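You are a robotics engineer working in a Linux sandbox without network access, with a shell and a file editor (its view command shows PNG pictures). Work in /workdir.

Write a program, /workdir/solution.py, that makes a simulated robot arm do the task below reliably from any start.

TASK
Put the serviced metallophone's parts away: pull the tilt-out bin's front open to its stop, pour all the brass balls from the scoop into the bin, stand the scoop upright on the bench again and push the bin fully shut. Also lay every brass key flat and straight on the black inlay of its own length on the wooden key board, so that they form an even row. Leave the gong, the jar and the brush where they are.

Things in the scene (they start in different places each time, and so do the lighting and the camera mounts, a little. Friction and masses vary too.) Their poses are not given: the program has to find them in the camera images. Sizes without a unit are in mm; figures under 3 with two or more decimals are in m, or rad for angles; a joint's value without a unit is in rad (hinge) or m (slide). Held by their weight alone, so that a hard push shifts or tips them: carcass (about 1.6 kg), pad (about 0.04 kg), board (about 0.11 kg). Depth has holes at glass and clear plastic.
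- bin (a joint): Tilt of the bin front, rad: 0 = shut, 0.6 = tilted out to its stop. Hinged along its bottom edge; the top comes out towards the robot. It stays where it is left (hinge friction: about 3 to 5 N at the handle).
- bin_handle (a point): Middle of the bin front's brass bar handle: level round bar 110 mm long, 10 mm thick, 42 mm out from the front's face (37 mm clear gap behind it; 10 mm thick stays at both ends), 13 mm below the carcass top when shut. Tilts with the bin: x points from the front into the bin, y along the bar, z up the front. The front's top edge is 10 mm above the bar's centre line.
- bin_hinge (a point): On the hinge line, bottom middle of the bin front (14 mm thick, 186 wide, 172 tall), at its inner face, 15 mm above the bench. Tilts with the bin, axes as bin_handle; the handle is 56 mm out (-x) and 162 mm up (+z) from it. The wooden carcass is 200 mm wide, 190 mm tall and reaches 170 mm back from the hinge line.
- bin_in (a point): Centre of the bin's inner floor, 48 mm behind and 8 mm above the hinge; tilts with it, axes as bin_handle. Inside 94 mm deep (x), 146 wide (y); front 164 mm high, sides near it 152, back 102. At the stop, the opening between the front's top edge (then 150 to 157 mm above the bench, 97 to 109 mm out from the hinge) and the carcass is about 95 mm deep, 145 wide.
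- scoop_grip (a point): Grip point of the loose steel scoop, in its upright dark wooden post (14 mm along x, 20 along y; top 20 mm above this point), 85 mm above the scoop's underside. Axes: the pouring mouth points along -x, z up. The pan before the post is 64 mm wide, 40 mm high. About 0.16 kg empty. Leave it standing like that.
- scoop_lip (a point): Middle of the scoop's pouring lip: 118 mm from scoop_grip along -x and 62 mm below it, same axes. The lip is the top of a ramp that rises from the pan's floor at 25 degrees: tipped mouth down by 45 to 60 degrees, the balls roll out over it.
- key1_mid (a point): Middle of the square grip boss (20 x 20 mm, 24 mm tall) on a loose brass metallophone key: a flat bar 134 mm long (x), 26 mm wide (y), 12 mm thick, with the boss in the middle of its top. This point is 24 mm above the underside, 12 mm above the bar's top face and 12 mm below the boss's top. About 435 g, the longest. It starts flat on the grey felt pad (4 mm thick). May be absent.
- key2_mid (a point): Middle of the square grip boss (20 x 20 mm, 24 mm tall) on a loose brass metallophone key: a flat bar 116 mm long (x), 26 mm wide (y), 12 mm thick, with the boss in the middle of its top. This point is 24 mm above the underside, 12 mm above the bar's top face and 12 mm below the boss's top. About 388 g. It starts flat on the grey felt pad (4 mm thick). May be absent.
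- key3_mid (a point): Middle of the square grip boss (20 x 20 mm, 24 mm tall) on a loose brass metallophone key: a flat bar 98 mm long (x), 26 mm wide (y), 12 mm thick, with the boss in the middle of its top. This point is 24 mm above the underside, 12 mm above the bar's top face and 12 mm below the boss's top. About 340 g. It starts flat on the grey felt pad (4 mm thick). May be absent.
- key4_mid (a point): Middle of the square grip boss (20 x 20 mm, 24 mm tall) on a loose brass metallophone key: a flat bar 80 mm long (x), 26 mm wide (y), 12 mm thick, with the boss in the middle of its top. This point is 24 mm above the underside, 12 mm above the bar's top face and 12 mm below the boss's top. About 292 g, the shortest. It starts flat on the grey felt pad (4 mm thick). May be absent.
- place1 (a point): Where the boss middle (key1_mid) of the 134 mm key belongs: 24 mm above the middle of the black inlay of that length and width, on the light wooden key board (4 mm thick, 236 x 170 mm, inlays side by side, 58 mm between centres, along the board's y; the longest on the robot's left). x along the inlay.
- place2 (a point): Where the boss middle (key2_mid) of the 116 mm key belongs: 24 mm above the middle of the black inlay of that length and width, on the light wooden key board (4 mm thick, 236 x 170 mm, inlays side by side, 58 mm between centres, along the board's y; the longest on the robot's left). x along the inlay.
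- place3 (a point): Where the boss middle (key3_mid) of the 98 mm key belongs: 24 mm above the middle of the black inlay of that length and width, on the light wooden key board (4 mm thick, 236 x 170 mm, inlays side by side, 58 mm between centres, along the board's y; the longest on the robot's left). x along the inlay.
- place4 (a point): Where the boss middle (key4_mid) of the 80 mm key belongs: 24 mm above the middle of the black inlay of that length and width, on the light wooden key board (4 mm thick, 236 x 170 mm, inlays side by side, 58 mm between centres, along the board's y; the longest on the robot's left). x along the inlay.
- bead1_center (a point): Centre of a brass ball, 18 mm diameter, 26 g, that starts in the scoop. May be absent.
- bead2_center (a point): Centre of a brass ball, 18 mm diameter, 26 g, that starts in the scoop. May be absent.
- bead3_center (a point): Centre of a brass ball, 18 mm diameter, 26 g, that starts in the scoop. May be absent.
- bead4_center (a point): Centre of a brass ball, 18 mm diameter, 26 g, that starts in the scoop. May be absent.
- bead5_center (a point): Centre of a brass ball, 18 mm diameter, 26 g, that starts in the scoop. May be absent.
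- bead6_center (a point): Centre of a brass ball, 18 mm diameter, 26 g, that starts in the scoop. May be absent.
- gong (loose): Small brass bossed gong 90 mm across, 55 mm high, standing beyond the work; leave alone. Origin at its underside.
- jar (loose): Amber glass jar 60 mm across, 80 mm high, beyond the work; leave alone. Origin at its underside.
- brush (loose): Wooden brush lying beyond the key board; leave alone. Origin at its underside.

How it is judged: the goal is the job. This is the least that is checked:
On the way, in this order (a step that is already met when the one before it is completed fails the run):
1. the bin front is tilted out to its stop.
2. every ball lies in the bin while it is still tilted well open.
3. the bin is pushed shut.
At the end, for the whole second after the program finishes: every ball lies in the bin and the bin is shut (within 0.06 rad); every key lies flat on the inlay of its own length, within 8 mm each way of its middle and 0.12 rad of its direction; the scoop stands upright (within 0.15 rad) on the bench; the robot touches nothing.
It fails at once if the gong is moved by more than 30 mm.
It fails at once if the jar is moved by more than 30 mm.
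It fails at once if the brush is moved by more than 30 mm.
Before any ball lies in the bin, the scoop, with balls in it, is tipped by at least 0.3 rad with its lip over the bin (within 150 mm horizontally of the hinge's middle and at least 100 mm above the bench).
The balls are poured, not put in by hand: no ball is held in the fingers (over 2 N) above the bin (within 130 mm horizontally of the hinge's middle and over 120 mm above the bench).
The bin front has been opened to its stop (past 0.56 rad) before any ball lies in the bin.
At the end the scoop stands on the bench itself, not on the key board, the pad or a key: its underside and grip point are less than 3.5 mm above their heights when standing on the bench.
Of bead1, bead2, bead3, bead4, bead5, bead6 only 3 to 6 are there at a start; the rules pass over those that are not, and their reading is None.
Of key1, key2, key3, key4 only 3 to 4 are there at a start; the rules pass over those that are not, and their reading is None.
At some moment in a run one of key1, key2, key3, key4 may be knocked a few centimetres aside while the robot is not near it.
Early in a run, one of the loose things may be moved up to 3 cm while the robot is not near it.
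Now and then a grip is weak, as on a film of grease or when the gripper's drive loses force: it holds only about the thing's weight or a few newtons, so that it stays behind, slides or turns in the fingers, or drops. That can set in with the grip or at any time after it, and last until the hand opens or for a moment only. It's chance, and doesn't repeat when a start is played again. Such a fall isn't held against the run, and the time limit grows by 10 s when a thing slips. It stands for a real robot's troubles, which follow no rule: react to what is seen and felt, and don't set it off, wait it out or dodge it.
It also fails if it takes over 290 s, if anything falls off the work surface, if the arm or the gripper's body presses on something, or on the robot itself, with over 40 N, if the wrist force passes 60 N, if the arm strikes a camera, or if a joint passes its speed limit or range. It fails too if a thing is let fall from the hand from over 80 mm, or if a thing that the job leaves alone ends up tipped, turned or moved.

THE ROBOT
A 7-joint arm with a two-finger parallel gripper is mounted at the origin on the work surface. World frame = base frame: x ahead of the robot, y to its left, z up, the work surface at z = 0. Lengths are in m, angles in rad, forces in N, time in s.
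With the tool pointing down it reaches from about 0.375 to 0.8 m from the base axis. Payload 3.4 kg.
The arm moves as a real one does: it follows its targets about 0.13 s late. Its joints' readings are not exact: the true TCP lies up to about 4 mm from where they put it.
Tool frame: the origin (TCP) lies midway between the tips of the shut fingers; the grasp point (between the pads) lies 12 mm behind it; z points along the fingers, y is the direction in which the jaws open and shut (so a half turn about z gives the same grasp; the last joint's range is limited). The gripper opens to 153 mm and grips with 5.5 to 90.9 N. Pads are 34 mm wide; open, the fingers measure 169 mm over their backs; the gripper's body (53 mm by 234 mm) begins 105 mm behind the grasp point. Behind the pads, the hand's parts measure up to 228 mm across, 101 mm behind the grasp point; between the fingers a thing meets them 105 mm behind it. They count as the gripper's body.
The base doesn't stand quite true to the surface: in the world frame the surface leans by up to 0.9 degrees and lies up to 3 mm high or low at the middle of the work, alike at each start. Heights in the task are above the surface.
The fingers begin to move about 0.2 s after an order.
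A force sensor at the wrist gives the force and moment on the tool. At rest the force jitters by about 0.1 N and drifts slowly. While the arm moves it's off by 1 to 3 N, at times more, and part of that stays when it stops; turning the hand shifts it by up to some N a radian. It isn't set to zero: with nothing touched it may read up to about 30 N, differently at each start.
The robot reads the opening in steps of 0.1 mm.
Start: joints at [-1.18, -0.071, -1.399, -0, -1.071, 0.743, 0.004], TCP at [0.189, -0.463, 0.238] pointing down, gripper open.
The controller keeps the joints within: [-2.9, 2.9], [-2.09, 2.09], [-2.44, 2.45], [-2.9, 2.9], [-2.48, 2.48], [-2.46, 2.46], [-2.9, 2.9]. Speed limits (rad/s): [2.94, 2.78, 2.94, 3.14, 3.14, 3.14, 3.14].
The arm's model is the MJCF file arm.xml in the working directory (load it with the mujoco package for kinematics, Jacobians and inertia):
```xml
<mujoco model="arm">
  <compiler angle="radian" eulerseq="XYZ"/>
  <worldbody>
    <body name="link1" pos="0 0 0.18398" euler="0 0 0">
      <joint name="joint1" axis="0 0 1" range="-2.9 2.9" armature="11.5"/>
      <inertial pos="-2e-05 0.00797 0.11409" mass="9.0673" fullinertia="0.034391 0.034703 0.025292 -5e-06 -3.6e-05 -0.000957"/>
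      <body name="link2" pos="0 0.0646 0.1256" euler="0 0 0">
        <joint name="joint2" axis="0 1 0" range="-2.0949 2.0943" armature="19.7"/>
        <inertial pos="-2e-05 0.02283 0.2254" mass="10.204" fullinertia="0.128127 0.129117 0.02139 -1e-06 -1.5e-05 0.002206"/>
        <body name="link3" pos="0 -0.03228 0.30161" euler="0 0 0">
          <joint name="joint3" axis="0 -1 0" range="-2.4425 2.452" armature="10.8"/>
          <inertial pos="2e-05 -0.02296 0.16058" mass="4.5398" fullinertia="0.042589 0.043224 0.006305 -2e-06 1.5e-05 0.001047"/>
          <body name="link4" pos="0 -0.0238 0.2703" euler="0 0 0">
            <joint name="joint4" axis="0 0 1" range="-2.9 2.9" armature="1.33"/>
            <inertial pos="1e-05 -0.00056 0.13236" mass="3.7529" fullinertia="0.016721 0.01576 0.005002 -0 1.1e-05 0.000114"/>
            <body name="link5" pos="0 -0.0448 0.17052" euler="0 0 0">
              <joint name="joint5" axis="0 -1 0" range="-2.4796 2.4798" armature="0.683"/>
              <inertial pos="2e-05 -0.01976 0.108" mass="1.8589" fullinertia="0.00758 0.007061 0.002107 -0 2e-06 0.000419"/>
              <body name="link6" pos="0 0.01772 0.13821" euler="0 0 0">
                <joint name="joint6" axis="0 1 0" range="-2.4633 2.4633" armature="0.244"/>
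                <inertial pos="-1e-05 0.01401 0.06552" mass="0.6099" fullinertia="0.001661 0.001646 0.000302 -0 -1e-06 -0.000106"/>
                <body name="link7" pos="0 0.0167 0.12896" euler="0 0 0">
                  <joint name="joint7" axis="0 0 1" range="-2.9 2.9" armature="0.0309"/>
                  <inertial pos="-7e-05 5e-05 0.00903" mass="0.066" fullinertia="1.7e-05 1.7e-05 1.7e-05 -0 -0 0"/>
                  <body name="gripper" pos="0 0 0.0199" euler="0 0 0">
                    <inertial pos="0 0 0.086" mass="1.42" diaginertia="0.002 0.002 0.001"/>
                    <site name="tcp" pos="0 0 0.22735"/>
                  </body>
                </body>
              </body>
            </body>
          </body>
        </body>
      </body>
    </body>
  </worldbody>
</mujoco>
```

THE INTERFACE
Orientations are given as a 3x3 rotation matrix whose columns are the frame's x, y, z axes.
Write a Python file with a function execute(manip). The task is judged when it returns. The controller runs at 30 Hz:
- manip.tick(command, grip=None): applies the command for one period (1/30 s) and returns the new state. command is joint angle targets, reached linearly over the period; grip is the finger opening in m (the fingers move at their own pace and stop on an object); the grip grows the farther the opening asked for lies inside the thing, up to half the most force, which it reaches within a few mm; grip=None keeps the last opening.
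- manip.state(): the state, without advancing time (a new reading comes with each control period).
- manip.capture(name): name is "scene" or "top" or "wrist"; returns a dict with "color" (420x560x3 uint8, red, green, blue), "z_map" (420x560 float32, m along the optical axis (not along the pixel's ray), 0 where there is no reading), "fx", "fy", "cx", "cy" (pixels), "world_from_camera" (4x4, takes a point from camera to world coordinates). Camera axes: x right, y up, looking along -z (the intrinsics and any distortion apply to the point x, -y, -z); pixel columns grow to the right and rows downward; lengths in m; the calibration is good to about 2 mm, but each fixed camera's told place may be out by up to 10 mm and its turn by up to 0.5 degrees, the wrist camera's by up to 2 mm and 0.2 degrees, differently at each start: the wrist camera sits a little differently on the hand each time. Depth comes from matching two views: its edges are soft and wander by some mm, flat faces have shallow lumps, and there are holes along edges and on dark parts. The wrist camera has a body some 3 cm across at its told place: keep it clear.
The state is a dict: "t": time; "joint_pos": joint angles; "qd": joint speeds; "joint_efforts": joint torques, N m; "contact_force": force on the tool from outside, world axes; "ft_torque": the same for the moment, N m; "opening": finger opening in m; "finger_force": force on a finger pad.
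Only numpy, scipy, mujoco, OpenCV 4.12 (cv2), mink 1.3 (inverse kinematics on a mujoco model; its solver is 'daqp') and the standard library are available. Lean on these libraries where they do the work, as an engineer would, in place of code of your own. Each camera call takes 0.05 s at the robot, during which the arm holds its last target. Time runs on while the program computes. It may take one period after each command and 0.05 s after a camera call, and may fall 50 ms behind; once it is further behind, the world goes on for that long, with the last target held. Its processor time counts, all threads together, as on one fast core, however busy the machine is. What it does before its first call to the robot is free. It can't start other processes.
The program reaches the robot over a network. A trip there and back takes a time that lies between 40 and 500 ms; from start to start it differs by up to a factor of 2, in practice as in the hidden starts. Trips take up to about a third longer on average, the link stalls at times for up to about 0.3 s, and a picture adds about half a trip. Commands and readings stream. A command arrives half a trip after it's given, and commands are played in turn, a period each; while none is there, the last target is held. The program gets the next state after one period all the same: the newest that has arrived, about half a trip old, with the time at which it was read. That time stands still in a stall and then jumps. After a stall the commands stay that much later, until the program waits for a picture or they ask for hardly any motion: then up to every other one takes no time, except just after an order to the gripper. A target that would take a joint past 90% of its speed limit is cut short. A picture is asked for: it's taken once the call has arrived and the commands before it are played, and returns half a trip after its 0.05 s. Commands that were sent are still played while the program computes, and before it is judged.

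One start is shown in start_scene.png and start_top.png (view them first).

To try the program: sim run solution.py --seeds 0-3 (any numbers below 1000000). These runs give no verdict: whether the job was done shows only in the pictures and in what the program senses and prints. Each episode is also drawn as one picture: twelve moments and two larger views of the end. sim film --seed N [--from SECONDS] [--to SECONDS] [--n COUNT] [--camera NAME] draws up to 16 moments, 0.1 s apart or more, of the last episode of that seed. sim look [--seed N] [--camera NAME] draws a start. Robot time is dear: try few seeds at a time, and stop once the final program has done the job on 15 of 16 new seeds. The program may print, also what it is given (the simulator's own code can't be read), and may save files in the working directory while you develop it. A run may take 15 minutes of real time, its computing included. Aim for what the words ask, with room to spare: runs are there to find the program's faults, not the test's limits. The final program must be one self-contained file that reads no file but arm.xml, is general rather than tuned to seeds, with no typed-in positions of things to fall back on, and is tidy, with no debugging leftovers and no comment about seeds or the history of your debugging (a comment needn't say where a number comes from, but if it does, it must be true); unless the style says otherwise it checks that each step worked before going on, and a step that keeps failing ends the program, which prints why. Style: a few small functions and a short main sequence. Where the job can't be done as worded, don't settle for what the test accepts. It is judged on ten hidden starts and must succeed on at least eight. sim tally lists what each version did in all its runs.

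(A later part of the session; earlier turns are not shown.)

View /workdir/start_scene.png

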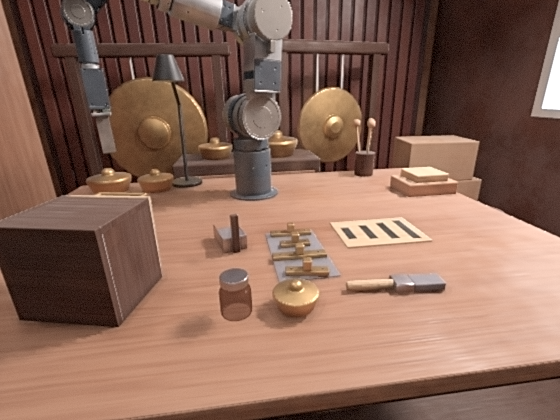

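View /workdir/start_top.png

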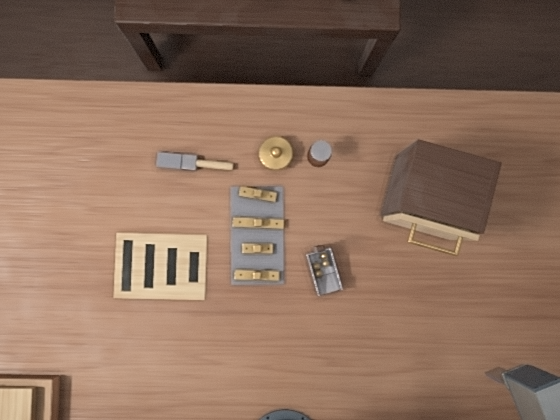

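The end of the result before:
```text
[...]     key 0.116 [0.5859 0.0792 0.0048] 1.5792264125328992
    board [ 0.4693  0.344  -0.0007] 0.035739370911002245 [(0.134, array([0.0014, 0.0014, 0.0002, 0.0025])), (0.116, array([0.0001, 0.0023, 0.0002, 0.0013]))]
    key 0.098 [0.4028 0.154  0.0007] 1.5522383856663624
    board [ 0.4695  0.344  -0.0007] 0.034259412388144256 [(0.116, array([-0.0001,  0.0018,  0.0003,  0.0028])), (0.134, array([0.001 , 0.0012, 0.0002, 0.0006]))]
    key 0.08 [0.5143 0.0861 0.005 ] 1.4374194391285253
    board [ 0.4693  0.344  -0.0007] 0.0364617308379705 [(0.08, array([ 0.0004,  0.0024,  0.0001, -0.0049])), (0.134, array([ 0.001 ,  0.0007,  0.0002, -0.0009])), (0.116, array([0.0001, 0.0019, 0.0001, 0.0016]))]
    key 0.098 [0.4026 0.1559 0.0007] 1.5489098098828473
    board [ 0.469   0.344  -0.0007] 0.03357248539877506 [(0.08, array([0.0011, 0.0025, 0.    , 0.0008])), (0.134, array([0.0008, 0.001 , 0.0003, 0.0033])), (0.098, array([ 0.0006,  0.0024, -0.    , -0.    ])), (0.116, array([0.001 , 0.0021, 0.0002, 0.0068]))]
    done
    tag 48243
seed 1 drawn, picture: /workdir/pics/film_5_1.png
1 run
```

```bash
cd /workdir; cat > plot.py <<'E'
import pickle,sys,numpy as np,cv2,mujoco
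log,shots=pickle.load(open(f'data/r_{sys.argv[1]}.pkl','rb'))
t0,t1=float(sys.argv[2]),float(sys.argv[3])
m=mujoco.MjModel.from_xml_path('arm.xml');d=mujoco.MjData(m)
def fk(q): d.qpos[:]=q;mujoco.mj_kinematics(m,d);return d.site_xpos[0].copy()
F0=log[5]['contact_force'];L=[l for l in log if t0<=l['t']<=t1]
if len(sys.argv)>4:
    for l in L[::int(sys.argv[4])]: print('%.2f'%l['t'],(fk(l['joint_pos'])*1e3).round(1),((fk(l['cmd'])-fk(l['joint_pos']))*1e3).round(1),(l['contact_force']-F0).round(1),round(l['opening']*1e3,1),round(l['finger_force'],1),l['who'][-45:])
    sys.exit()
t=np.array([l['t'] for l in L]);W=1700
def panel(Y,lo,hi,step,name):
    im=np.full((260,W,3),255,'u1');X=(t-t0)/(t1-t0)*W
    for g in np.arange(lo,hi,step): y=int(260-(g-lo)/(hi-lo)*260);cv2.line(im,(0,y),(W,y),(225,)*3);cv2.putText(im,'%g'%g,(0,y),0,.4,(0,0,0))
    for g in np.arange(np.ceil(t0),t1,max(1,(t1-t0)//30)): x=int((g-t0)/(t1-t0)*W);cv2.line(im,(x,0),(x,260),(225,)*3);cv2.putText(im,'%g'%g,(x,255),0,.4,(0,0,0))
    for y,c in zip(np.array(Y).T,[(0,0,255),(0,160,0),(255,0,0)]): cv2.polylines(im,[np.c_[X,np.clip(260-(y-lo)/(hi-lo)*260,0,259)].astype('i4')],False,c)
    cv2.putText(im,name,(40,15),0,.5,(0,0,0));return im
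cv2.imwrite('m.png',np.vstack([panel([l['contact_force']-F0 for l in L],-20,35,5,'F'),panel([(l['opening']*1e3,l['finger_force']) for l in L],0,60,10,'open,ff'),panel([fk(l['joint_pos'])[2:]*1e3 for l in L],0,350,50,'z'),panel([(fk(l['cmd'])-fk(l['joint_pos']))*1e3 for l in L],-10,10,2,'err')]))
E
python plot.py 48243 0 155
```

View /workdir/m.png

View /workdir/pics/film_5_1.png

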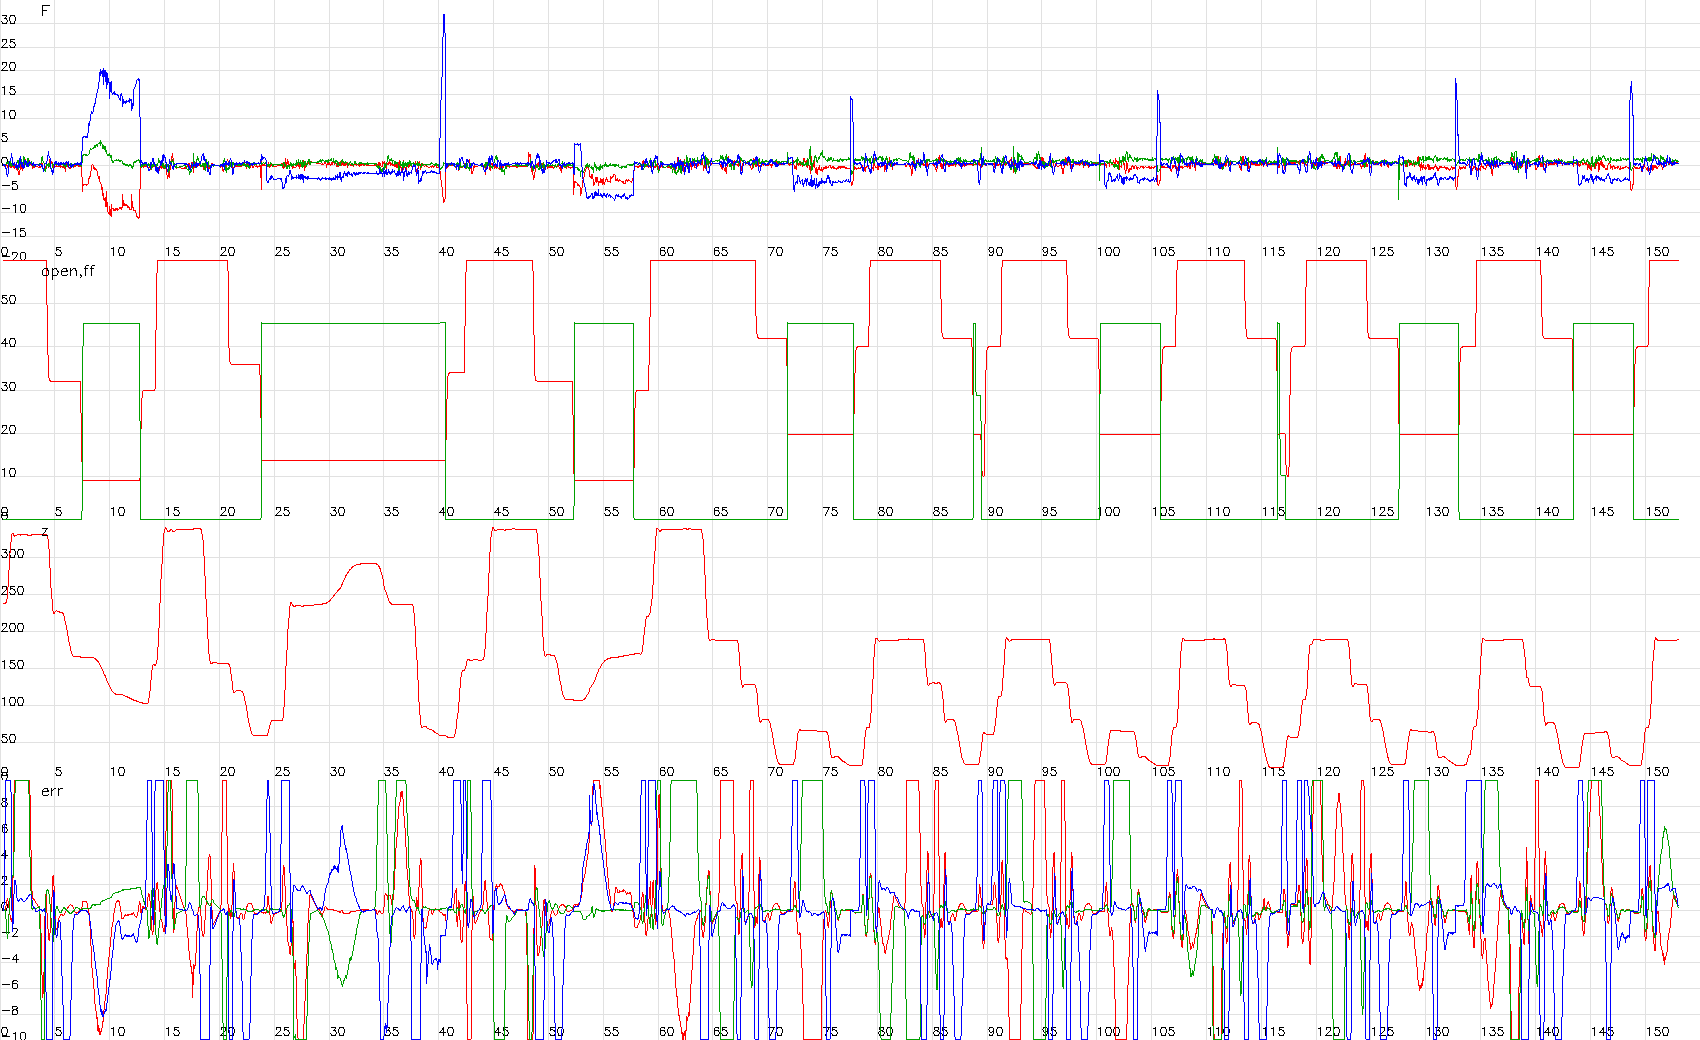

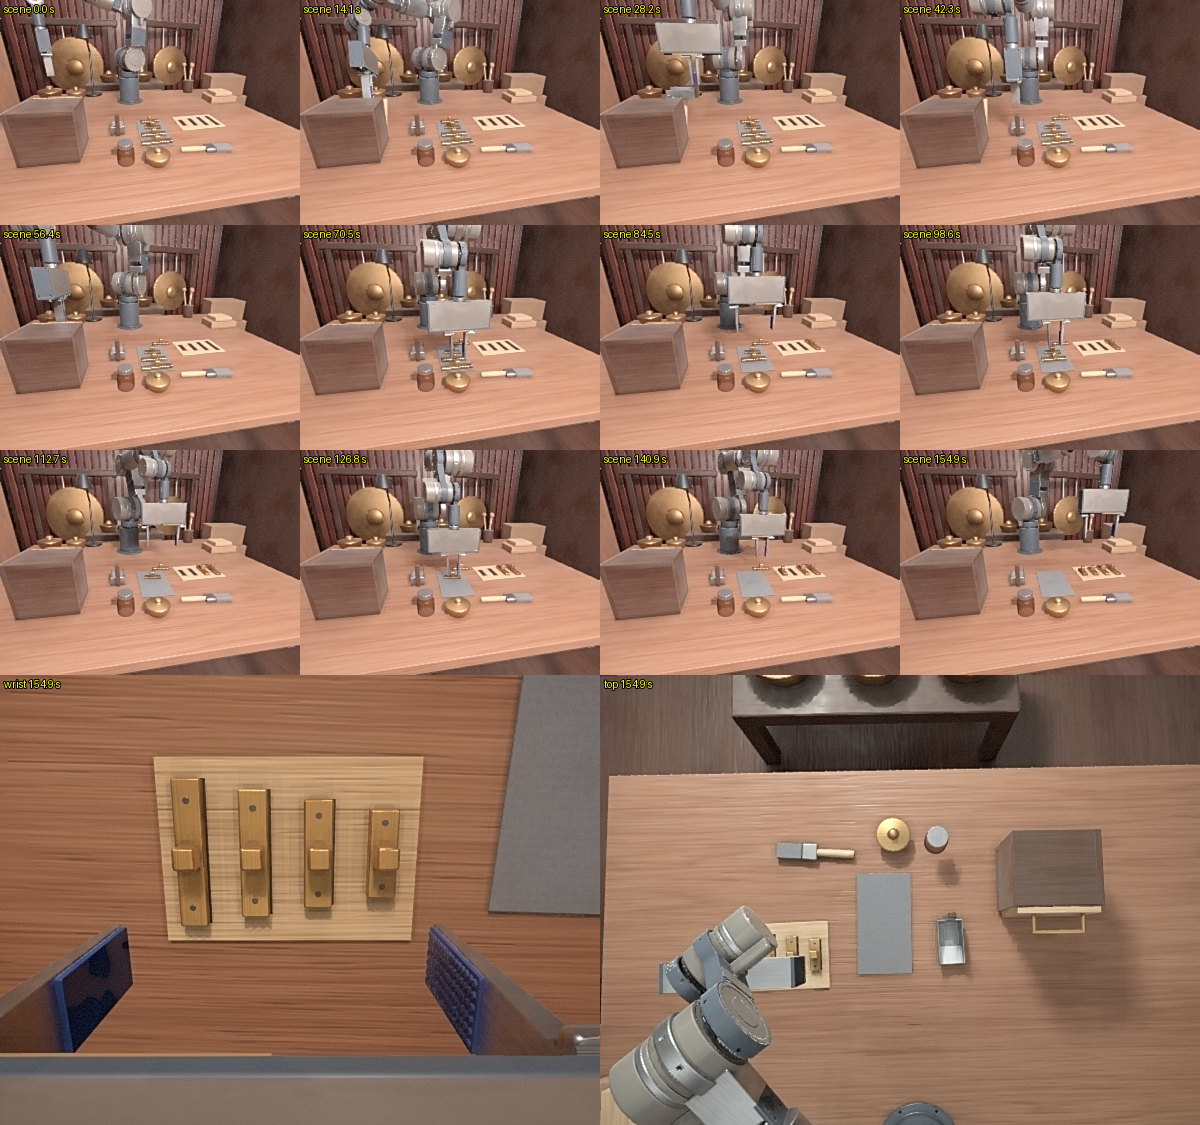

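```bash
cd /workdir; python plot.py 48243 88 89.3 1; echo; python plot.py 48243 115.6 116.8 1; echo;  python plot.py 48243 39 40.6 2; echo; python plot.py 48243 76.6 77.8 2; echo; python plot.py 48243 7 13 6; echo; python plot.py 48243 51.5 58 6
```

```bash
cd /workdir; cat > shots.py <<'E'
import pickle,sys,numpy as np,cv2
log,shots=pickle.load(open(f'data/r_{sys.argv[1]}.pkl','rb'))
if len(sys.argv)==2:
    for i,s in enumerate(shots): print(i,round(s['t'],1),s['name'],s['who'])
    sys.exit()
I=[shots[int(i)]['color'][...,::-1] for i in sys.argv[2:]]
I+=[I[0]*0]*(-len(I)%3)
cv2.imwrite('m.png',np.vstack([np.hstack(I[k:k+3]) for k in range(0,len(I),3)]))
E
python shots.py 48243 1 2 3 4 5 6 7 8 10
```

View /workdir/m.png

```text
88.02 [587.5  76.8  21.4] [ 0.1  0.  -0.5] [0.4 1.2 0.1] 42.0 0.0 lay_keys/move_key/take/wait/step
88.03 [587.6  76.8  21.3] [ 0.1  0.  -0.4] [0.2 1.  0.1] 42.0 0.0 lay_keys/move_key/take/wait/step
88.08 [587.7  76.8  21.3] [-0.1  0.  -0.3] [0.2 0.8 0.5] 42.0 0.0 lay_keys/move_key/take/wait/step
88.12 [587.8  76.8  21.3] [-0.2 -0.  -0.4] [0.1 1.  0.5] 42.0 0.0 lay_keys/move_key/take/wait/step
88.15 [587.9  76.8  21.3] [-0.2  0.  -0.3] [0.2 0.8 0.5] 42.0 0.0 lay_keys/move_key/take/wait/step
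88.18 [587.9  76.8  21.3] [-0.3 -0.  -0.4] [0.2 0.9 0.2] 42.0 0.0 lay_keys/move_key/take/wait/step
88.22 [587.9  76.8  21.3] [-0.3 -0.  -0.4] [0.2 0.9 0.4] 42.0 0.0 lay_keys/move_key/take/wait/step
88.24 [587.9  76.9  21.3] [-0.3 -0.  -0.4] [0.2 0.9 0.5] 42.0 0.0 lay_keys/move_key/take/wait/step
88.28 [587.9  76.9  21.3] [-0.3 -0.  -0.4] [0.1 0.9 0.4] 42.0 0.0 lay_keys/move_key/take/wait/step
88.32 [587.9  76.8  21.3] [-0.3 -0.  -0.4] [0.2 0.8 0.4] 42.0 0.0 lay_keys/move_key/take/wait/step
88.35 [587.9  76.8  21.3] [-0.3 -0.  -0.4] [0.2 0.8 0.4] 42.0 0.0 lay_keys/move_key/take/wait/step
88.38 [587.9  76.8  21.3] [-0.3 -0.  -0.4] [0.2 0.9 0.3] 42.0 0.0 lay_keys/move_key/take/grip/step
88.42 [587.9  76.8  21.3] [-0.2 -0.  -0.3] [0.2 0.8 0.4] 42.0 0.0 lay_keys/move_key/take/grip/wait/step
88.45 [587.9  76.8  21.2] [-0.2 -0.  -0.3] [0.3 0.8 0.4] 42.0 0.0 lay_keys/move_key/take/grip/wait/step
88.47 [587.8  76.9  21.2] [-0.2 -0.  -0.3] [0.4 0.8 0.4] 42.0 0.0 lay_keys/move_key/take/grip/wait/step
88.51 [587.8  76.8  21.2] [-0.2  0.  -0.2] [0.3 0.8 0.6] 42.0 0.0 lay_keys/move_key/take/grip/wait/step
88.55 [587.8  76.8  21.1] [-0.1 -0.  -0.2] [0.3 0.8 0.5] 42.0 0.0 lay_keys/move_key/take/grip/wait/step
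88.58 [587.8  76.8  21.1] [-0.1  0.  -0.2] [0.5 0.8 0.5] 42.0 0.0 lay_keys/move_key/take/grip/wait/step
88.61 [587.7  76.8  21.1] [-0.1  0.  -0.2] [0.3 1.  0.5] 41.7 0.0 lay_keys/move_key/take/grip/wait/step
88.64 [587.7  76.8  21.1] [-0.1  0.  -0.1] [0.2 0.9 0.5] 38.4 0.0 lay_keys/move_key/take/grip/wait/step
88.67 [587.7  76.8  21. ] [-0.1  0.  -0.1] [0.  1.  0.5] 33.0 0.0 lay_keys/move_key/take/grip/wait/step
88.72 [587.7  76.8  21. ] [-0.   0.  -0.1] [0.2 1.3 0.5] 24.9 0.7 lay_keys/move_key/take/grip/wait/step
88.74 [587.7  76.7  21. ] [-0.1  0.1 -0.1] [ 0.4 -0.   1.2] 19.8 13.4 lay_keys/move_key/take/grip/wait/step
88.78 [587.7  76.8  21. ] [-0.1  0.1 -0.1] [0.1 0.4 0.9] 19.8 45.5 lay_keys/move_key/take/grip/wait/step
88.82 [587.7  76.8  21. ] [-0.1  0.1 -0.1] [0.2 0.6 1.2] 19.8 45.5 lay_keys/move_key/take/grip/wait/step
88.85 [587.7  76.8  21. ] [-0.1  0.1 -0.1] [0.2 0.8 1.1] 19.8 45.5 lay_keys/move_key/take/grip/wait/step
88.88 [587.7  76.8  21. ] [-0.1  0.1 -0. ] [0.2 0.7 1.1] 19.8 45.5 lay_keys/move_key/take/grip/wait/step
88.91 [587.7  76.8  21. ] [-0.1  0.1 -0. ] [0.2 0.7 1.1] 19.8 45.5 lay_keys/move_key/take/grip/wait/step
88.94 [587.7  76.8  21. ] [-0.1  0.1 -0. ] [0.1 0.5 0.9] 19.8 39.6 lay_keys/move_key/move/follow/step
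88.98 [587.7  76.8  21. ] [-0.1  0.1  0.2] [0.2 0.6 0.9] 19.8 30.3 lay_keys/move_key/move/follow/step
89.02 [587.7  76.8  21. ] [-0.1  0.1  0.8] [0.3 0.3 1.1] 19.8 29.0 lay_keys/move_key/move/follow/step
89.05 [587.7  76.7  21. ] [-0.1  0.1  1.8] [0.3 0.3 1.1] 19.8 28.8 lay_keys/move_key/move/follow/step
89.08 [587.7  76.8  21. ] [-0.1  0.1  3.3] [0.3 0.2 1. ] 19.8 28.7 lay_keys/move_key/move/follow/step
89.11 [587.7  76.8  21. ] [-0.1  0.1  5.3] [0.2 0.4 0.9] 19.8 28.7 lay_keys/move_key/move/follow/step
89.14 [587.7  76.7  21. ] [-0.1  0.1  7.7] [0.1 0.4 1. ] 19.8 28.7 lay_keys/move_key/move/follow/step
89.18 [587.7  76.8  21.1] [-0.   0.1 10.5] [ 0.8  1.1 -3.3] 19.8 28.7 lay_keys/move_key/move/follow/step
89.22 [587.2  76.7  21.4] [ 0.4  0.1 13.4] [ 0.6  1.  -3.3] 19.8 28.7 lay_keys/move_key/move/follow/step
89.24 [586.7  76.6  22.1] [ 0.9  0.2 16.3] [ 0.4  1.  -3.4] 19.8 28.7 lay_keys/move_key/move/follow/step
89.28 [586.1  76.6  23.4] [ 1.6  0.3 18.7] [-0.1  0.7 -3.8] 19.8 28.7 lay_keys/move_key/move/follow/step

115.60 [402.2 153.8  21.5] [ 0.6  0.2 -4.6] [ 0.6  0.2 -0.2] 42.0 0.0 lay_keys/move_key/take/move/follow/step
115.63 [402.1 153.8  20.2] [ 0.6  0.2 -3.4] [0.4 0.8 0.2] 42.0 0.0 lay_keys/move_key/take/move/follow/step
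115.67 [402.1 153.8  19. ] [ 0.6  0.1 -2.2] [0.3 0.6 0.1] 42.0 0.0 lay_keys/move_key/take/move/follow/step
115.70 [402.2 153.8  18.4] [ 0.5  0.2 -1.6] [0.2 0.8 0.1] 42.0 0.0 lay_keys/move_key/take/move/follow/step
115.74 [402.3 153.9  17.7] [ 0.4  0.1 -0.9] [0.5 0.8 0.2] 42.0 0.0 lay_keys/move_key/take/wait/step
115.78 [402.5 154.   17.3] [ 0.3  0.  -0.6] [0.4 1.  0.1] 42.0 0.0 lay_keys/move_key/take/wait/step
115.80 [402.6 154.   17.1] [ 0.2 -0.  -0.4] [0.4 0.9 0.2] 42.0 0.0 lay_keys/move_key/take/wait/step
115.83 [402.7 154.   17. ] [ 0.  -0.  -0.3] [0.5 0.7 0.4] 42.0 0.0 lay_keys/move_key/take/wait/step
115.87 [402.8 154.1  17. ] [-0.1 -0.1 -0.3] [0.4 0.8 0.3] 42.0 0.0 lay_keys/move_key/take/wait/step
115.91 [402.9 154.1  17. ] [-0.2 -0.1 -0.3] [0.5 0.6 0.4] 42.0 0.0 lay_keys/move_key/take/wait/step
115.94 [403.  154.1  17. ] [-0.2 -0.2 -0.3] [0.4 0.8 0.3] 42.0 0.0 lay_keys/move_key/take/wait/step
115.97 [403.  154.2  17. ] [-0.2 -0.2 -0.3] [0.5 0.8 0.5] 42.0 0.0 lay_keys/move_key/take/wait/step
116.00 [403.  154.2  17. ] [-0.3 -0.2 -0.3] [0.4 0.7 0.5] 42.0 0.0 lay_keys/move_key/take/wait/step
116.03 [403.  154.2  17. ] [-0.3 -0.2 -0.3] [0.3 0.4 0.5] 42.0 0.0 lay_keys/move_key/take/wait/step
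116.08 [403.  154.2  17. ] [-0.3 -0.2 -0.3] [0.3 0.8 0.4] 42.0 0.0 lay_keys/move_key/take/wait/step
116.11 [403.  154.2  17. ] [-0.3 -0.2 -0.3] [0.3 0.6 0.4] 42.0 0.0 lay_keys/move_key/take/wait/step
116.13 [403.  154.2  17. ] [-0.3 -0.2 -0.3] [0.3 0.8 0.4] 42.0 0.0 lay_keys/move_key/take/grip/step
116.17 [403.  154.1  17. ] [-0.3 -0.2 -0.3] [0.3 0.7 0.3] 42.0 0.0 lay_keys/move_key/take/grip/wait/step
116.20 [403.  154.2  17. ] [-0.2 -0.2 -0.3] [0.4 0.7 0.3] 42.0 0.0 lay_keys/move_key/take/grip/wait/step
116.24 [402.9 154.1  17. ] [-0.2 -0.1 -0.2] [0.3 1.  0.5] 42.0 0.0 lay_keys/move_key/take/grip/wait/step
116.28 [402.9 154.1  16.9] [-0.2 -0.1 -0.2] [0.5 0.7 0.4] 42.0 0.0 lay_keys/move_key/take/grip/wait/step
116.31 [402.9 154.1  16.9] [-0.1 -0.1 -0.2] [0.2 0.7 0.5] 42.0 0.0 lay_keys/move_key/take/grip/wait/step
116.33 [402.9 154.1  16.9] [-0.1 -0.1 -0.2] [0.3 0.7 0.4] 42.0 0.0 lay_keys/move_key/take/grip/wait/step
116.38 [402.8 154.1  16.9] [-0.1 -0.1 -0.1] [0.4 0.8 0.4] 41.1 0.0 lay_keys/move_key/take/grip/wait/step
116.41 [402.8 154.1  16.8] [-0.1 -0.1 -0.1] [0.4 0.7 0.3] 37.2 0.0 lay_keys/move_key/take/grip/wait/step
116.44 [402.8 154.1  16.8] [-0.1 -0.1 -0.1] [0.3 0.7 0.5] 31.5 0.0 lay_keys/move_key/take/grip/wait/step
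116.47 [402.8 154.   16.8] [-0.1 -0.  -0.1] [ 1.2 -1.1  2.5] 24.9 4.7 lay_keys/move_key/take/grip/wait/step
116.51 [402.9 154.   16.8] [-0.2 -0.  -0.1] [ 0.4  3.7 -1.7] 19.8 45.5 lay_keys/move_key/take/grip/wait/step
116.54 [403.  154.   16.8] [-0.2  0.  -0.1] [-0.2  0.8  1.5] 19.8 45.5 lay_keys/move_key/take/grip/wait/step
116.58 [403.  154.   16.8] [-0.2  0.  -0.1] [-0.3  1.1  1.8] 19.8 45.5 lay_keys/move_key/take/grip/wait/step
116.61 [403.  154.   16.8] [-0.2  0.  -0.1] [-0.3  1.1  2. ] 19.8 45.5 lay_keys/move_key/take/grip/wait/step
116.62 [403.  154.   16.8] [-0.2  0.  -0.1] [-0.3  1.1  2.1] 19.8 45.5 lay_keys/move_key/take/grip/wait/step
116.67 [403.  154.   16.8] [-0.2  0.  -0.1] [-0.5  1.   2.4] 19.8 45.5 lay_keys/move_key/take/grip/wait/step
116.70 [403.  154.   16.8] [-0.2  0.  -0.1] [-0.1  0.6  2.5] 19.9 25.6 lay_keys/move_key/move/follow/step
116.74 [403.  154.   16.8] [-0.2  0.   0.2] [0.4 0.4 1.9] 19.9 11.9 lay_keys/move_key/move/follow/step
116.78 [403.  154.   16.8] [-0.2  0.   0.8] [0.4 0.4 1.6] 19.9 10.6 lay_keys/move_key/move/follow/step

39.20 [562.4 -86.   67.6] [ 0.1  0.  -2.7] [-0.4  0.2 -1.5] 13.8 45.5 empty_scoop/pour/set_down/follow/step
39.27 [562.4 -86.   67.5] [ 0.1  0.  -3.3] [-0.2  0.3 -1.3] 13.8 45.5 empty_scoop/pour/set_down/follow/step
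39.33 [562.6 -86.   67.4] [-0.2  0.1 -3.8] [-0.2  0.5 -1.2] 13.8 45.5 empty_scoop/pour/set_down/follow/step
39.39 [562.8 -86.   67.2] [-0.3  0.1 -4.2] [-0.3  0.3 -1.2] 13.8 45.5 empty_scoop/pour/set_down/follow/step
39.47 [562.7 -86.   66.4] [-0.3  0.1 -4.1] [-0.3  0.4 -1.4] 13.8 45.5 empty_scoop/pour/set_down/follow/step
39.53 [562.6 -86.   65.6] [-0.1  0.  -3.9] [-0.2  0.1 -1.3] 13.8 45.5 empty_scoop/pour/set_down/follow/step
39.60 [562.4 -86.   64.8] [ 0.  -0.  -3.8] [-0.1 -0.  -1.5] 13.8 45.5 empty_scoop/pour/set_down/follow/step
39.67 [562.3 -86.   64. ] [ 0.1  0.  -3.7] [-0.1  0.4 -1.5] 13.8 45.5 empty_scoop/pour/set_down/follow/step
39.73 [562.4 -86.   63.5] [ 0.1  0.  -3.8] [-0.1  0.3 -1.6] 13.8 45.5 empty_scoop/pour/set_down/follow/step
39.78 [562.4 -86.   62.9] [ 0.   0.  -3.9] [-0.3  0.2 -1.5] 13.8 45.5 empty_scoop/pour/set_down/follow/step
39.85 [562.4 -86.   62.3] [ 0.  0. -4.] [-0.4  0.2 -1.7] 13.8 45.5 empty_scoop/pour/set_down/follow/step
39.85 [562.4 -86.   62.3] [ 0.   0.  -4.6] [-0.4  0.2 -1.7] 13.8 45.5 empty_scoop/pour/set_down/follow/step
40.00 [562.5 -86.   60.9] [-0.   0.  -3.8] [-0.3  0.1 -1.8] 13.8 45.5 empty_scoop/pour/set_down/follow/step
40.07 [562.5 -86.   60.2] [-0.   0.  -3.8] [-0.1 -0.1 -1.6] 13.8 45.5 empty_scoop/pour/set_down/follow/step
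40.13 [562.6 -86.   59.8] [-0.2  0.1 -4. ] [-1.9 -0.8 12. ] 13.8 45.5 empty_scoop/pour/set_down/follow/step
40.18 [562.6 -86.   59.8] [-0.2  0.1 -2. ] [-2.7 -0.9 13.6] 13.8 45.5 empty_scoop/pour/release/grip/step
40.27 [562.7 -86.   59.7] [-0.2  0.1 -2. ] [-4.  -0.6 16.8] 13.8 45.5 empty_scoop/pour/release/grip/wait/step
40.33 [562.7 -86.1  59.7] [-0.3  0.1 -2. ] [-5.5 -0.2 22.5] 13.8 45.5 empty_scoop/pour/release/grip/wait/step
40.40 [562.8 -86.   59.7] [-0.3  0.1 -2. ] [-6.9 -0.  28.9] 13.8 45.5 empty_scoop/pour/release/grip/wait/step
40.47 [562.9 -86.   59.7] [-0.4  0.1 -1.9] [-7.8  0.5 32. ] 13.8 45.5 empty_scoop/pour/release/grip/wait/step
40.53 [562.8 -86.1  59.7] [-0.4  0.1 -1.9] [-7.4  0.4 29.7] 13.8 45.5 empty_scoop/pour/release/grip/wait/step
40.59 [562.8 -86.1  59.7] [-0.3  0.1 -2. ] [-7.1  0.3 27.6] 13.8 45.5 empty_scoop/pour/release/grip/wait/step

76.62 [466.6 431.2  28.3] [-0.2 -0.2 -2.4] [-0.5  1.2 -3.6] 19.8 45.4 lay_keys/move_key/set_down/follow/step
76.70 [466.4 431.1  27.2] [-0. -0. -2.] [-0.3  1.1 -3.6] 19.8 45.4 lay_keys/move_key/set_down/follow/step
76.77 [466.4 431.   26.4] [-0.   0.  -1.9] [-0.4  1.3 -3.6] 19.8 45.4 lay_keys/move_key/set_down/follow/step
76.83 [466.4 431.   25.8] [-0.   0.  -1.9] [-0.2  1.2 -3.5] 19.8 45.4 lay_keys/move_key/set_down/follow/step
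76.90 [466.4 431.1  25.1] [-0.1 -0.  -1.9] [-0.2  1.  -3.2] 19.8 45.4 lay_keys/move_key/set_down/follow/step
76.96 [466.4 431.1  24.6] [-0.1 -0.  -2. ] [-0.3  1.2 -3.5] 19.8 45.4 lay_keys/move_key/set_down/follow/step
77.03 [466.4 431.1  23.9] [-0.1 -0.  -1.9] [-0.4  1.2 -3.4] 19.8 45.4 lay_keys/move_key/set_down/follow/step
77.09 [466.4 431.1  23.3] [-0. -0. -2.] [-0.7  1.2 -3.1] 19.8 45.4 lay_keys/move_key/set_down/follow/step
77.16 [466.4 431.1  22.6] [-0.  0. -2.] [-0.3  1.  -3.2] 19.8 45.4 lay_keys/move_key/set_down/follow/step
77.22 [466.4 431.   21.9] [-0.   0.  -1.9] [-0.4  1.3 -3.1] 19.8 45.4 lay_keys/move_key/set_down/follow/step
77.30 [466.4 431.   21.2] [-0.   0.  -1.8] [-0.6  1.2 -3.5] 19.8 45.4 lay_keys/move_key/set_down/follow/step
77.36 [466.4 431.   20.6] [-0.   0.  -1.9] [-0.7  1.6 -3. ] 19.8 45.4 lay_keys/move_key/set_down/follow/step
77.42 [466.4 431.1  20. ] [-0.   0.  -1.9] [-0.7  1.4 -3.5] 19.8 45.4 lay_keys/move_key/set_down/follow/step
77.50 [466.4 431.   19.2] [-0.   0.  -1.9] [-0.7  1.2 -3.3] 19.8 45.4 lay_keys/move_key/set_down/follow/step
77.56 [466.4 431.1  19.1] [-0.  -0.  -0.1] [-3.4 -0.9 13.7] 19.8 45.5 lay_keys/move_key/set_down/step
77.62 [466.4 431.1  19.1] [-0.  -0.  -0.1] [-4.1 -1.6 14.2] 19.8 45.5 lay_keys/move_key/release/grip/wait/step
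77.69 [466.4 431.1  19.1] [-0.1 -0.  -0.1] [-4.1 -1.8 13.9] 19.8 45.5 lay_keys/move_key/release/grip/wait/step
77.77 [466.4 431.   19.1] [-0.   0.  -0.1] [-3.5 -1.2  9.2] 19.8 45.5 lay_keys/move_key/release/grip/wait/step

7.01 [ 505.4 -313.8  165.9] [-0.2  0.2 -0.4] [-0.   0.1  0.4] 31.9 0.0 swing_bin/take/wait/step
7.21 [ 505.3 -313.8  165.7] [-0.1  0.1 -0.2] [-0.2  0.   0.3] 31.9 0.0 swing_bin/take/grip/wait/step
7.42 [ 505.2 -313.7  165.6] [-0.   0.  -0.1] [-0.3  0.1  0.3] 21.4 0.0 swing_bin/take/grip/wait/step
7.62 [ 504.5 -313.8  165.6] [ 0.6  0.1 -0.1] [-4.2  2.4  5.9] 9.1 45.5 swing_bin/take/grip/wait/step
7.82 [ 504.5 -313.8  165.6] [ 0.6  0.1 -0.1] [-4.1  2.2  6.2] 9.1 45.5 swing_bin/follow/step
8.02 [ 504.5 -313.8  165.6] [ 0.3  0.1 -0.2] [-4.1  2.2  6.3] 9.1 45.5 swing_bin/follow/step
8.22 [ 504.5 -313.8  165.5] [-1.4  0.1 -0.9] [-2.3  3.4  9.6] 9.1 45.5 swing_bin/follow/step
8.42 [ 504.1 -314.   165.4] [-4.7  0.4 -2.3] [ 0.2  3.5 11.2] 9.1 45.5 swing_bin/follow/step
8.62 [ 500.3 -314.   163.9] [-6.5  0.4 -3.5] [-0.5  4.1 12.6] 9.1 45.5 swing_bin/follow/step
8.81 [ 494.7 -314.   161.4] [-8.4  0.4 -5.1] [-0.9  4.2 15. ] 9.1 45.5 swing_bin/follow/step
9.01 [ 487.2 -314.   157.7] [-9.4  0.4 -6.5] [-2.7  4.7 17.1] 9.1 45.5 swing_bin/follow/step
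9.21 [ 478.5 -314.1  152.7] [-9.6  0.5 -7.8] [-3.7  4.2 19. ] 9.1 45.5 swing_bin/follow/step
9.41 [ 468.9 -314.3  146.3] [-8.6  0.7 -8.2] [-5.9  4.3 18.3] 9.1 45.5 swing_bin/follow/step
9.62 [ 459.4 -314.3  138.9] [-6.6  0.8 -7.6] [-8.6  3.  20.2] 9.1 45.5 swing_bin/follow/step
9.82 [ 451.5 -314.4  131.7] [-4.8  0.8 -6.7] [-9.3  2.1 19.4] 9.1 45.5 swing_bin/follow/step
10.02 [ 445.1 -314.4  125.3] [-2.8  0.9 -5.3] [-8.6  2.5 14.1] 9.1 45.5 swing_bin/follow/step
10.21 [ 440.9 -314.5  120.4] [-1.4  1.  -3.8] [-9.2  1.  15.5] 9.1 45.5 swing_bin/follow/step
10.42 [ 438.3 -314.8  117. ] [-0.2  1.2 -2.1] [-9.6  1.1 15. ] 9.1 45.5 swing_bin/follow/step
10.62 [ 437.2 -314.8  115.5] [ 0.6  1.3 -1.1] [-9.1  1.2 14.9] 9.1 45.5 swing_bin/follow/step
10.82 [ 437.1 -314.9  115.2] [ 0.7  1.4 -0.8] [-9.3  1.1 14.8] 9.1 45.5 swing_bin/wait/step
11.02 [ 437.2 -315.   115.2] [-0.1  1.4 -1.7] [-9.2  1.  14.9] 9.1 45.5 swing_bin/follow/step
11.22 [ 436.8 -315.   114.4] [-0.7  1.5 -2.2] [-8.5  0.2 14. ] 9.1 45.5 swing_bin/follow/step
11.41 [ 435.6 -315.1  112.9] [-0.4  1.6 -2. ] [-8.2  0.2 13.1] 9.1 45.5 swing_bin/follow/step
11.61 [ 434.6 -315.1  111.6] [-0.4  1.6 -2. ] [-9.   0.3 13.5] 9.1 45.5 swing_bin/follow/step
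11.81 [ 433.6 -315.1  110.3] [-0.4  1.6 -2. ] [-9.2  0.3 13.5] 9.1 45.5 swing_bin/follow/step
12.02 [ 432.6 -315.1  108.9] [-0.3  1.6 -2. ] [-6.1 -0.2 11.7] 9.1 45.4 swing_bin/follow/step
12.21 [ 431.7 -315.2  107.5] [-0.3  1.7 -2. ] [-9.4  0.6 16.1] 9.1 45.5 swing_bin/follow/step
12.41 [ 431.  -315.2  106.7] [-0.6  1.7 -2.5] [-10.2   0.8  17.4] 9.1 45.5 swing_bin/follow/step
12.61 [ 430.  -315.2  105.3] [ 0.1  1.7 -1.8] [-11.2   1.2  18.3] 9.1 45.5 swing_bin/release/grip/wait/step
12.82 [ 430.  -315.3  104.6] [ 0.   1.8 -1. ] [2.3 0.1 5.8] 14.1 2.0 swing_bin/release/grip/wait/step

51.52 [ 433.9 -314.9  108.8] [ 0.3 -0.1 -1.1] [-0.2 -0.4  0.2] 31.9 0.0 swing_bin/take/move/follow/step
51.73 [ 434.3 -315.2  108.1] [-0.1  0.3 -0.4] [-0.3  0.2  0.5] 31.9 0.0 swing_bin/take/wait/step
51.92 [ 434.3 -315.3  108. ] [-0.1  0.3 -0.4] [-0.3  0.1  0.3] 31.9 0.0 swing_bin/take/wait/step
52.12 [ 434.2 -315.2  107.8] [-0.   0.2 -0.2] [-0.4  0.   0.5] 31.9 0.0 swing_bin/take/grip/wait/step
52.33 [ 433.8 -314.9  107.6] [ 0.3 -0.1  0.1] [-6.2 -1.3 -1.8] 11.7 2.5 swing_bin/take/grip/wait/step
52.52 [ 433.8 -314.8  107.4] [ 0.4 -0.1  0.3] [-3.5 -0.4  4.4] 9.1 45.4 swing_bin/take/grip/wait/step
52.73 [ 433.8 -314.8  107.4] [ 0.4 -0.1  0.3] [-4.  -0.6  4.3] 9.1 45.4 swing_bin/follow/step
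52.92 [ 433.8 -314.8  107.4] [ 0.8 -0.1  0.8] [-6.3 -2.3  4.3] 9.1 45.4 swing_bin/follow/step
53.12 [ 434.2 -314.4  107.4] [ 1.8 -0.5  2.7] [-3.8 -1.3 -2.6] 9.1 45.5 swing_bin/follow/step
53.33 [ 435.9 -314.2  109.7] [ 2.7 -0.7  4. ] [-1.8 -0.8 -4.3] 9.1 45.5 swing_bin/follow/step
53.52 [ 439.1 -314.4  113.8] [ 3.7 -0.5  5.1] [-0.5  0.  -6.9] 9.1 45.5 swing_bin/follow/step
53.73 [ 443.3 -314.5  119.5] [ 5.2 -0.4  5.9] [-1.3  0.2 -6.6] 9.1 45.5 swing_bin/follow/step
53.92 [ 448.8 -314.7  125.8] [ 6.8 -0.2  6.7] [-2.7 -0.6 -5.9] 9.1 45.5 swing_bin/follow/step
54.12 [ 452.8 -314.3  130.3] [11.  -0.5  9.6] [-3.6 -1.4 -6.7] 9.1 45.4 swing_bin/follow/step
54.32 [ 461.8 -314.8  138.3] [10.8 -0.   8.4] [-2.6 -0.4 -5.4] 9.1 45.5 swing_bin/follow/step
54.52 [ 470.8 -314.8  145.4] [10.4  0.   7.1] [-3.3 -0.6 -6.3] 9.1 45.5 swing_bin/follow/step
54.72 [ 479.6 -314.7  151.4] [ 9.5 -0.1  5.8] [-3.6 -0.9 -6.2] 9.1 45.5 swing_bin/follow/step
54.92 [ 487.9 -314.6  156.4] [ 7.7 -0.1  4.2] [-4.  -0.6 -6.6] 9.1 45.4 swing_bin/follow/step
55.12 [ 494.4 -314.6  159.9] [ 5.9 -0.1  2.9] [-3.7 -0.2 -6. ] 9.1 45.4 swing_bin/follow/step
55.33 [ 499.6 -314.7  162.4] [ 3.4 -0.   1.6] [-2.7 -0.1 -6.1] 9.1 45.5 swing_bin/follow/step
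55.52 [ 502.3 -314.7  163.6] [ 1.8 -0.   0.8] [-3.4 -0.1 -6.4] 9.1 45.5 swing_bin/follow/step
55.71 [ 503.8 -314.7  164.3] [0.4 0.  0.2] [-2.4  0.3 -6.8] 9.1 45.5 swing_bin/wait/step
55.92 [ 504.3 -314.7  164.5] [0.1 0.  0.1] [-2.3  0.2 -7. ] 9.1 45.5 swing_bin/follow/step
56.12 [ 504.4 -314.7  164.6] [1.6 0.  0.6] [-2.7 -0.1 -6.7] 9.1 45.5 swing_bin/follow/step
56.33 [ 506.1 -314.7  165.4] [1.3 0.  0.4] [-3.2  0.  -6.4] 9.1 45.5 swing_bin/follow/step
56.52 [ 507.5 -314.7  165.8] [1.5 0.  0.6] [-3.1 -0.5 -6.6] 9.1 45.5 swing_bin/follow/step
56.72 [ 509.  -314.7  166.5] [1.5 0.  0.6] [-3.3 -0.1 -6.5] 9.1 45.5 swing_bin/follow/step
56.92 [ 510.5 -314.7  167.1] [ 1.5 -0.   0.5] [-3.8 -0.4 -6. ] 9.1 45.5 swing_bin/follow/step
57.12 [ 512.4 -314.7  167.6] [ 1.2 -0.   0.5] [-3.  -0.3 -6.7] 9.1 45.5 swing_bin/follow/step
57.33 [ 513.8 -314.6  168.2] [ 1.3 -0.   0.5] [-3.1  0.3 -7. ] 9.1 45.4 swing_bin/follow/step
57.52 [ 515.3 -314.6  168.8] [ 1.3 -0.   0.4] [-3.4  0.3 -6.5] 9.1 45.4 swing_bin/follow/step
57.72 [ 516.8 -314.7  169.2] [-0.2  0.   0. ] [-2.6  0.2 -6.1] 9.1 45.4 swing_bin/release/grip/wait/step
57.92 [ 517.9 -315.2  169.7] [-1.3  0.6 -0.5] [-0.2  0.5  0.4] 27.0 0.0 swing_bin/release/grip/wait/step
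```

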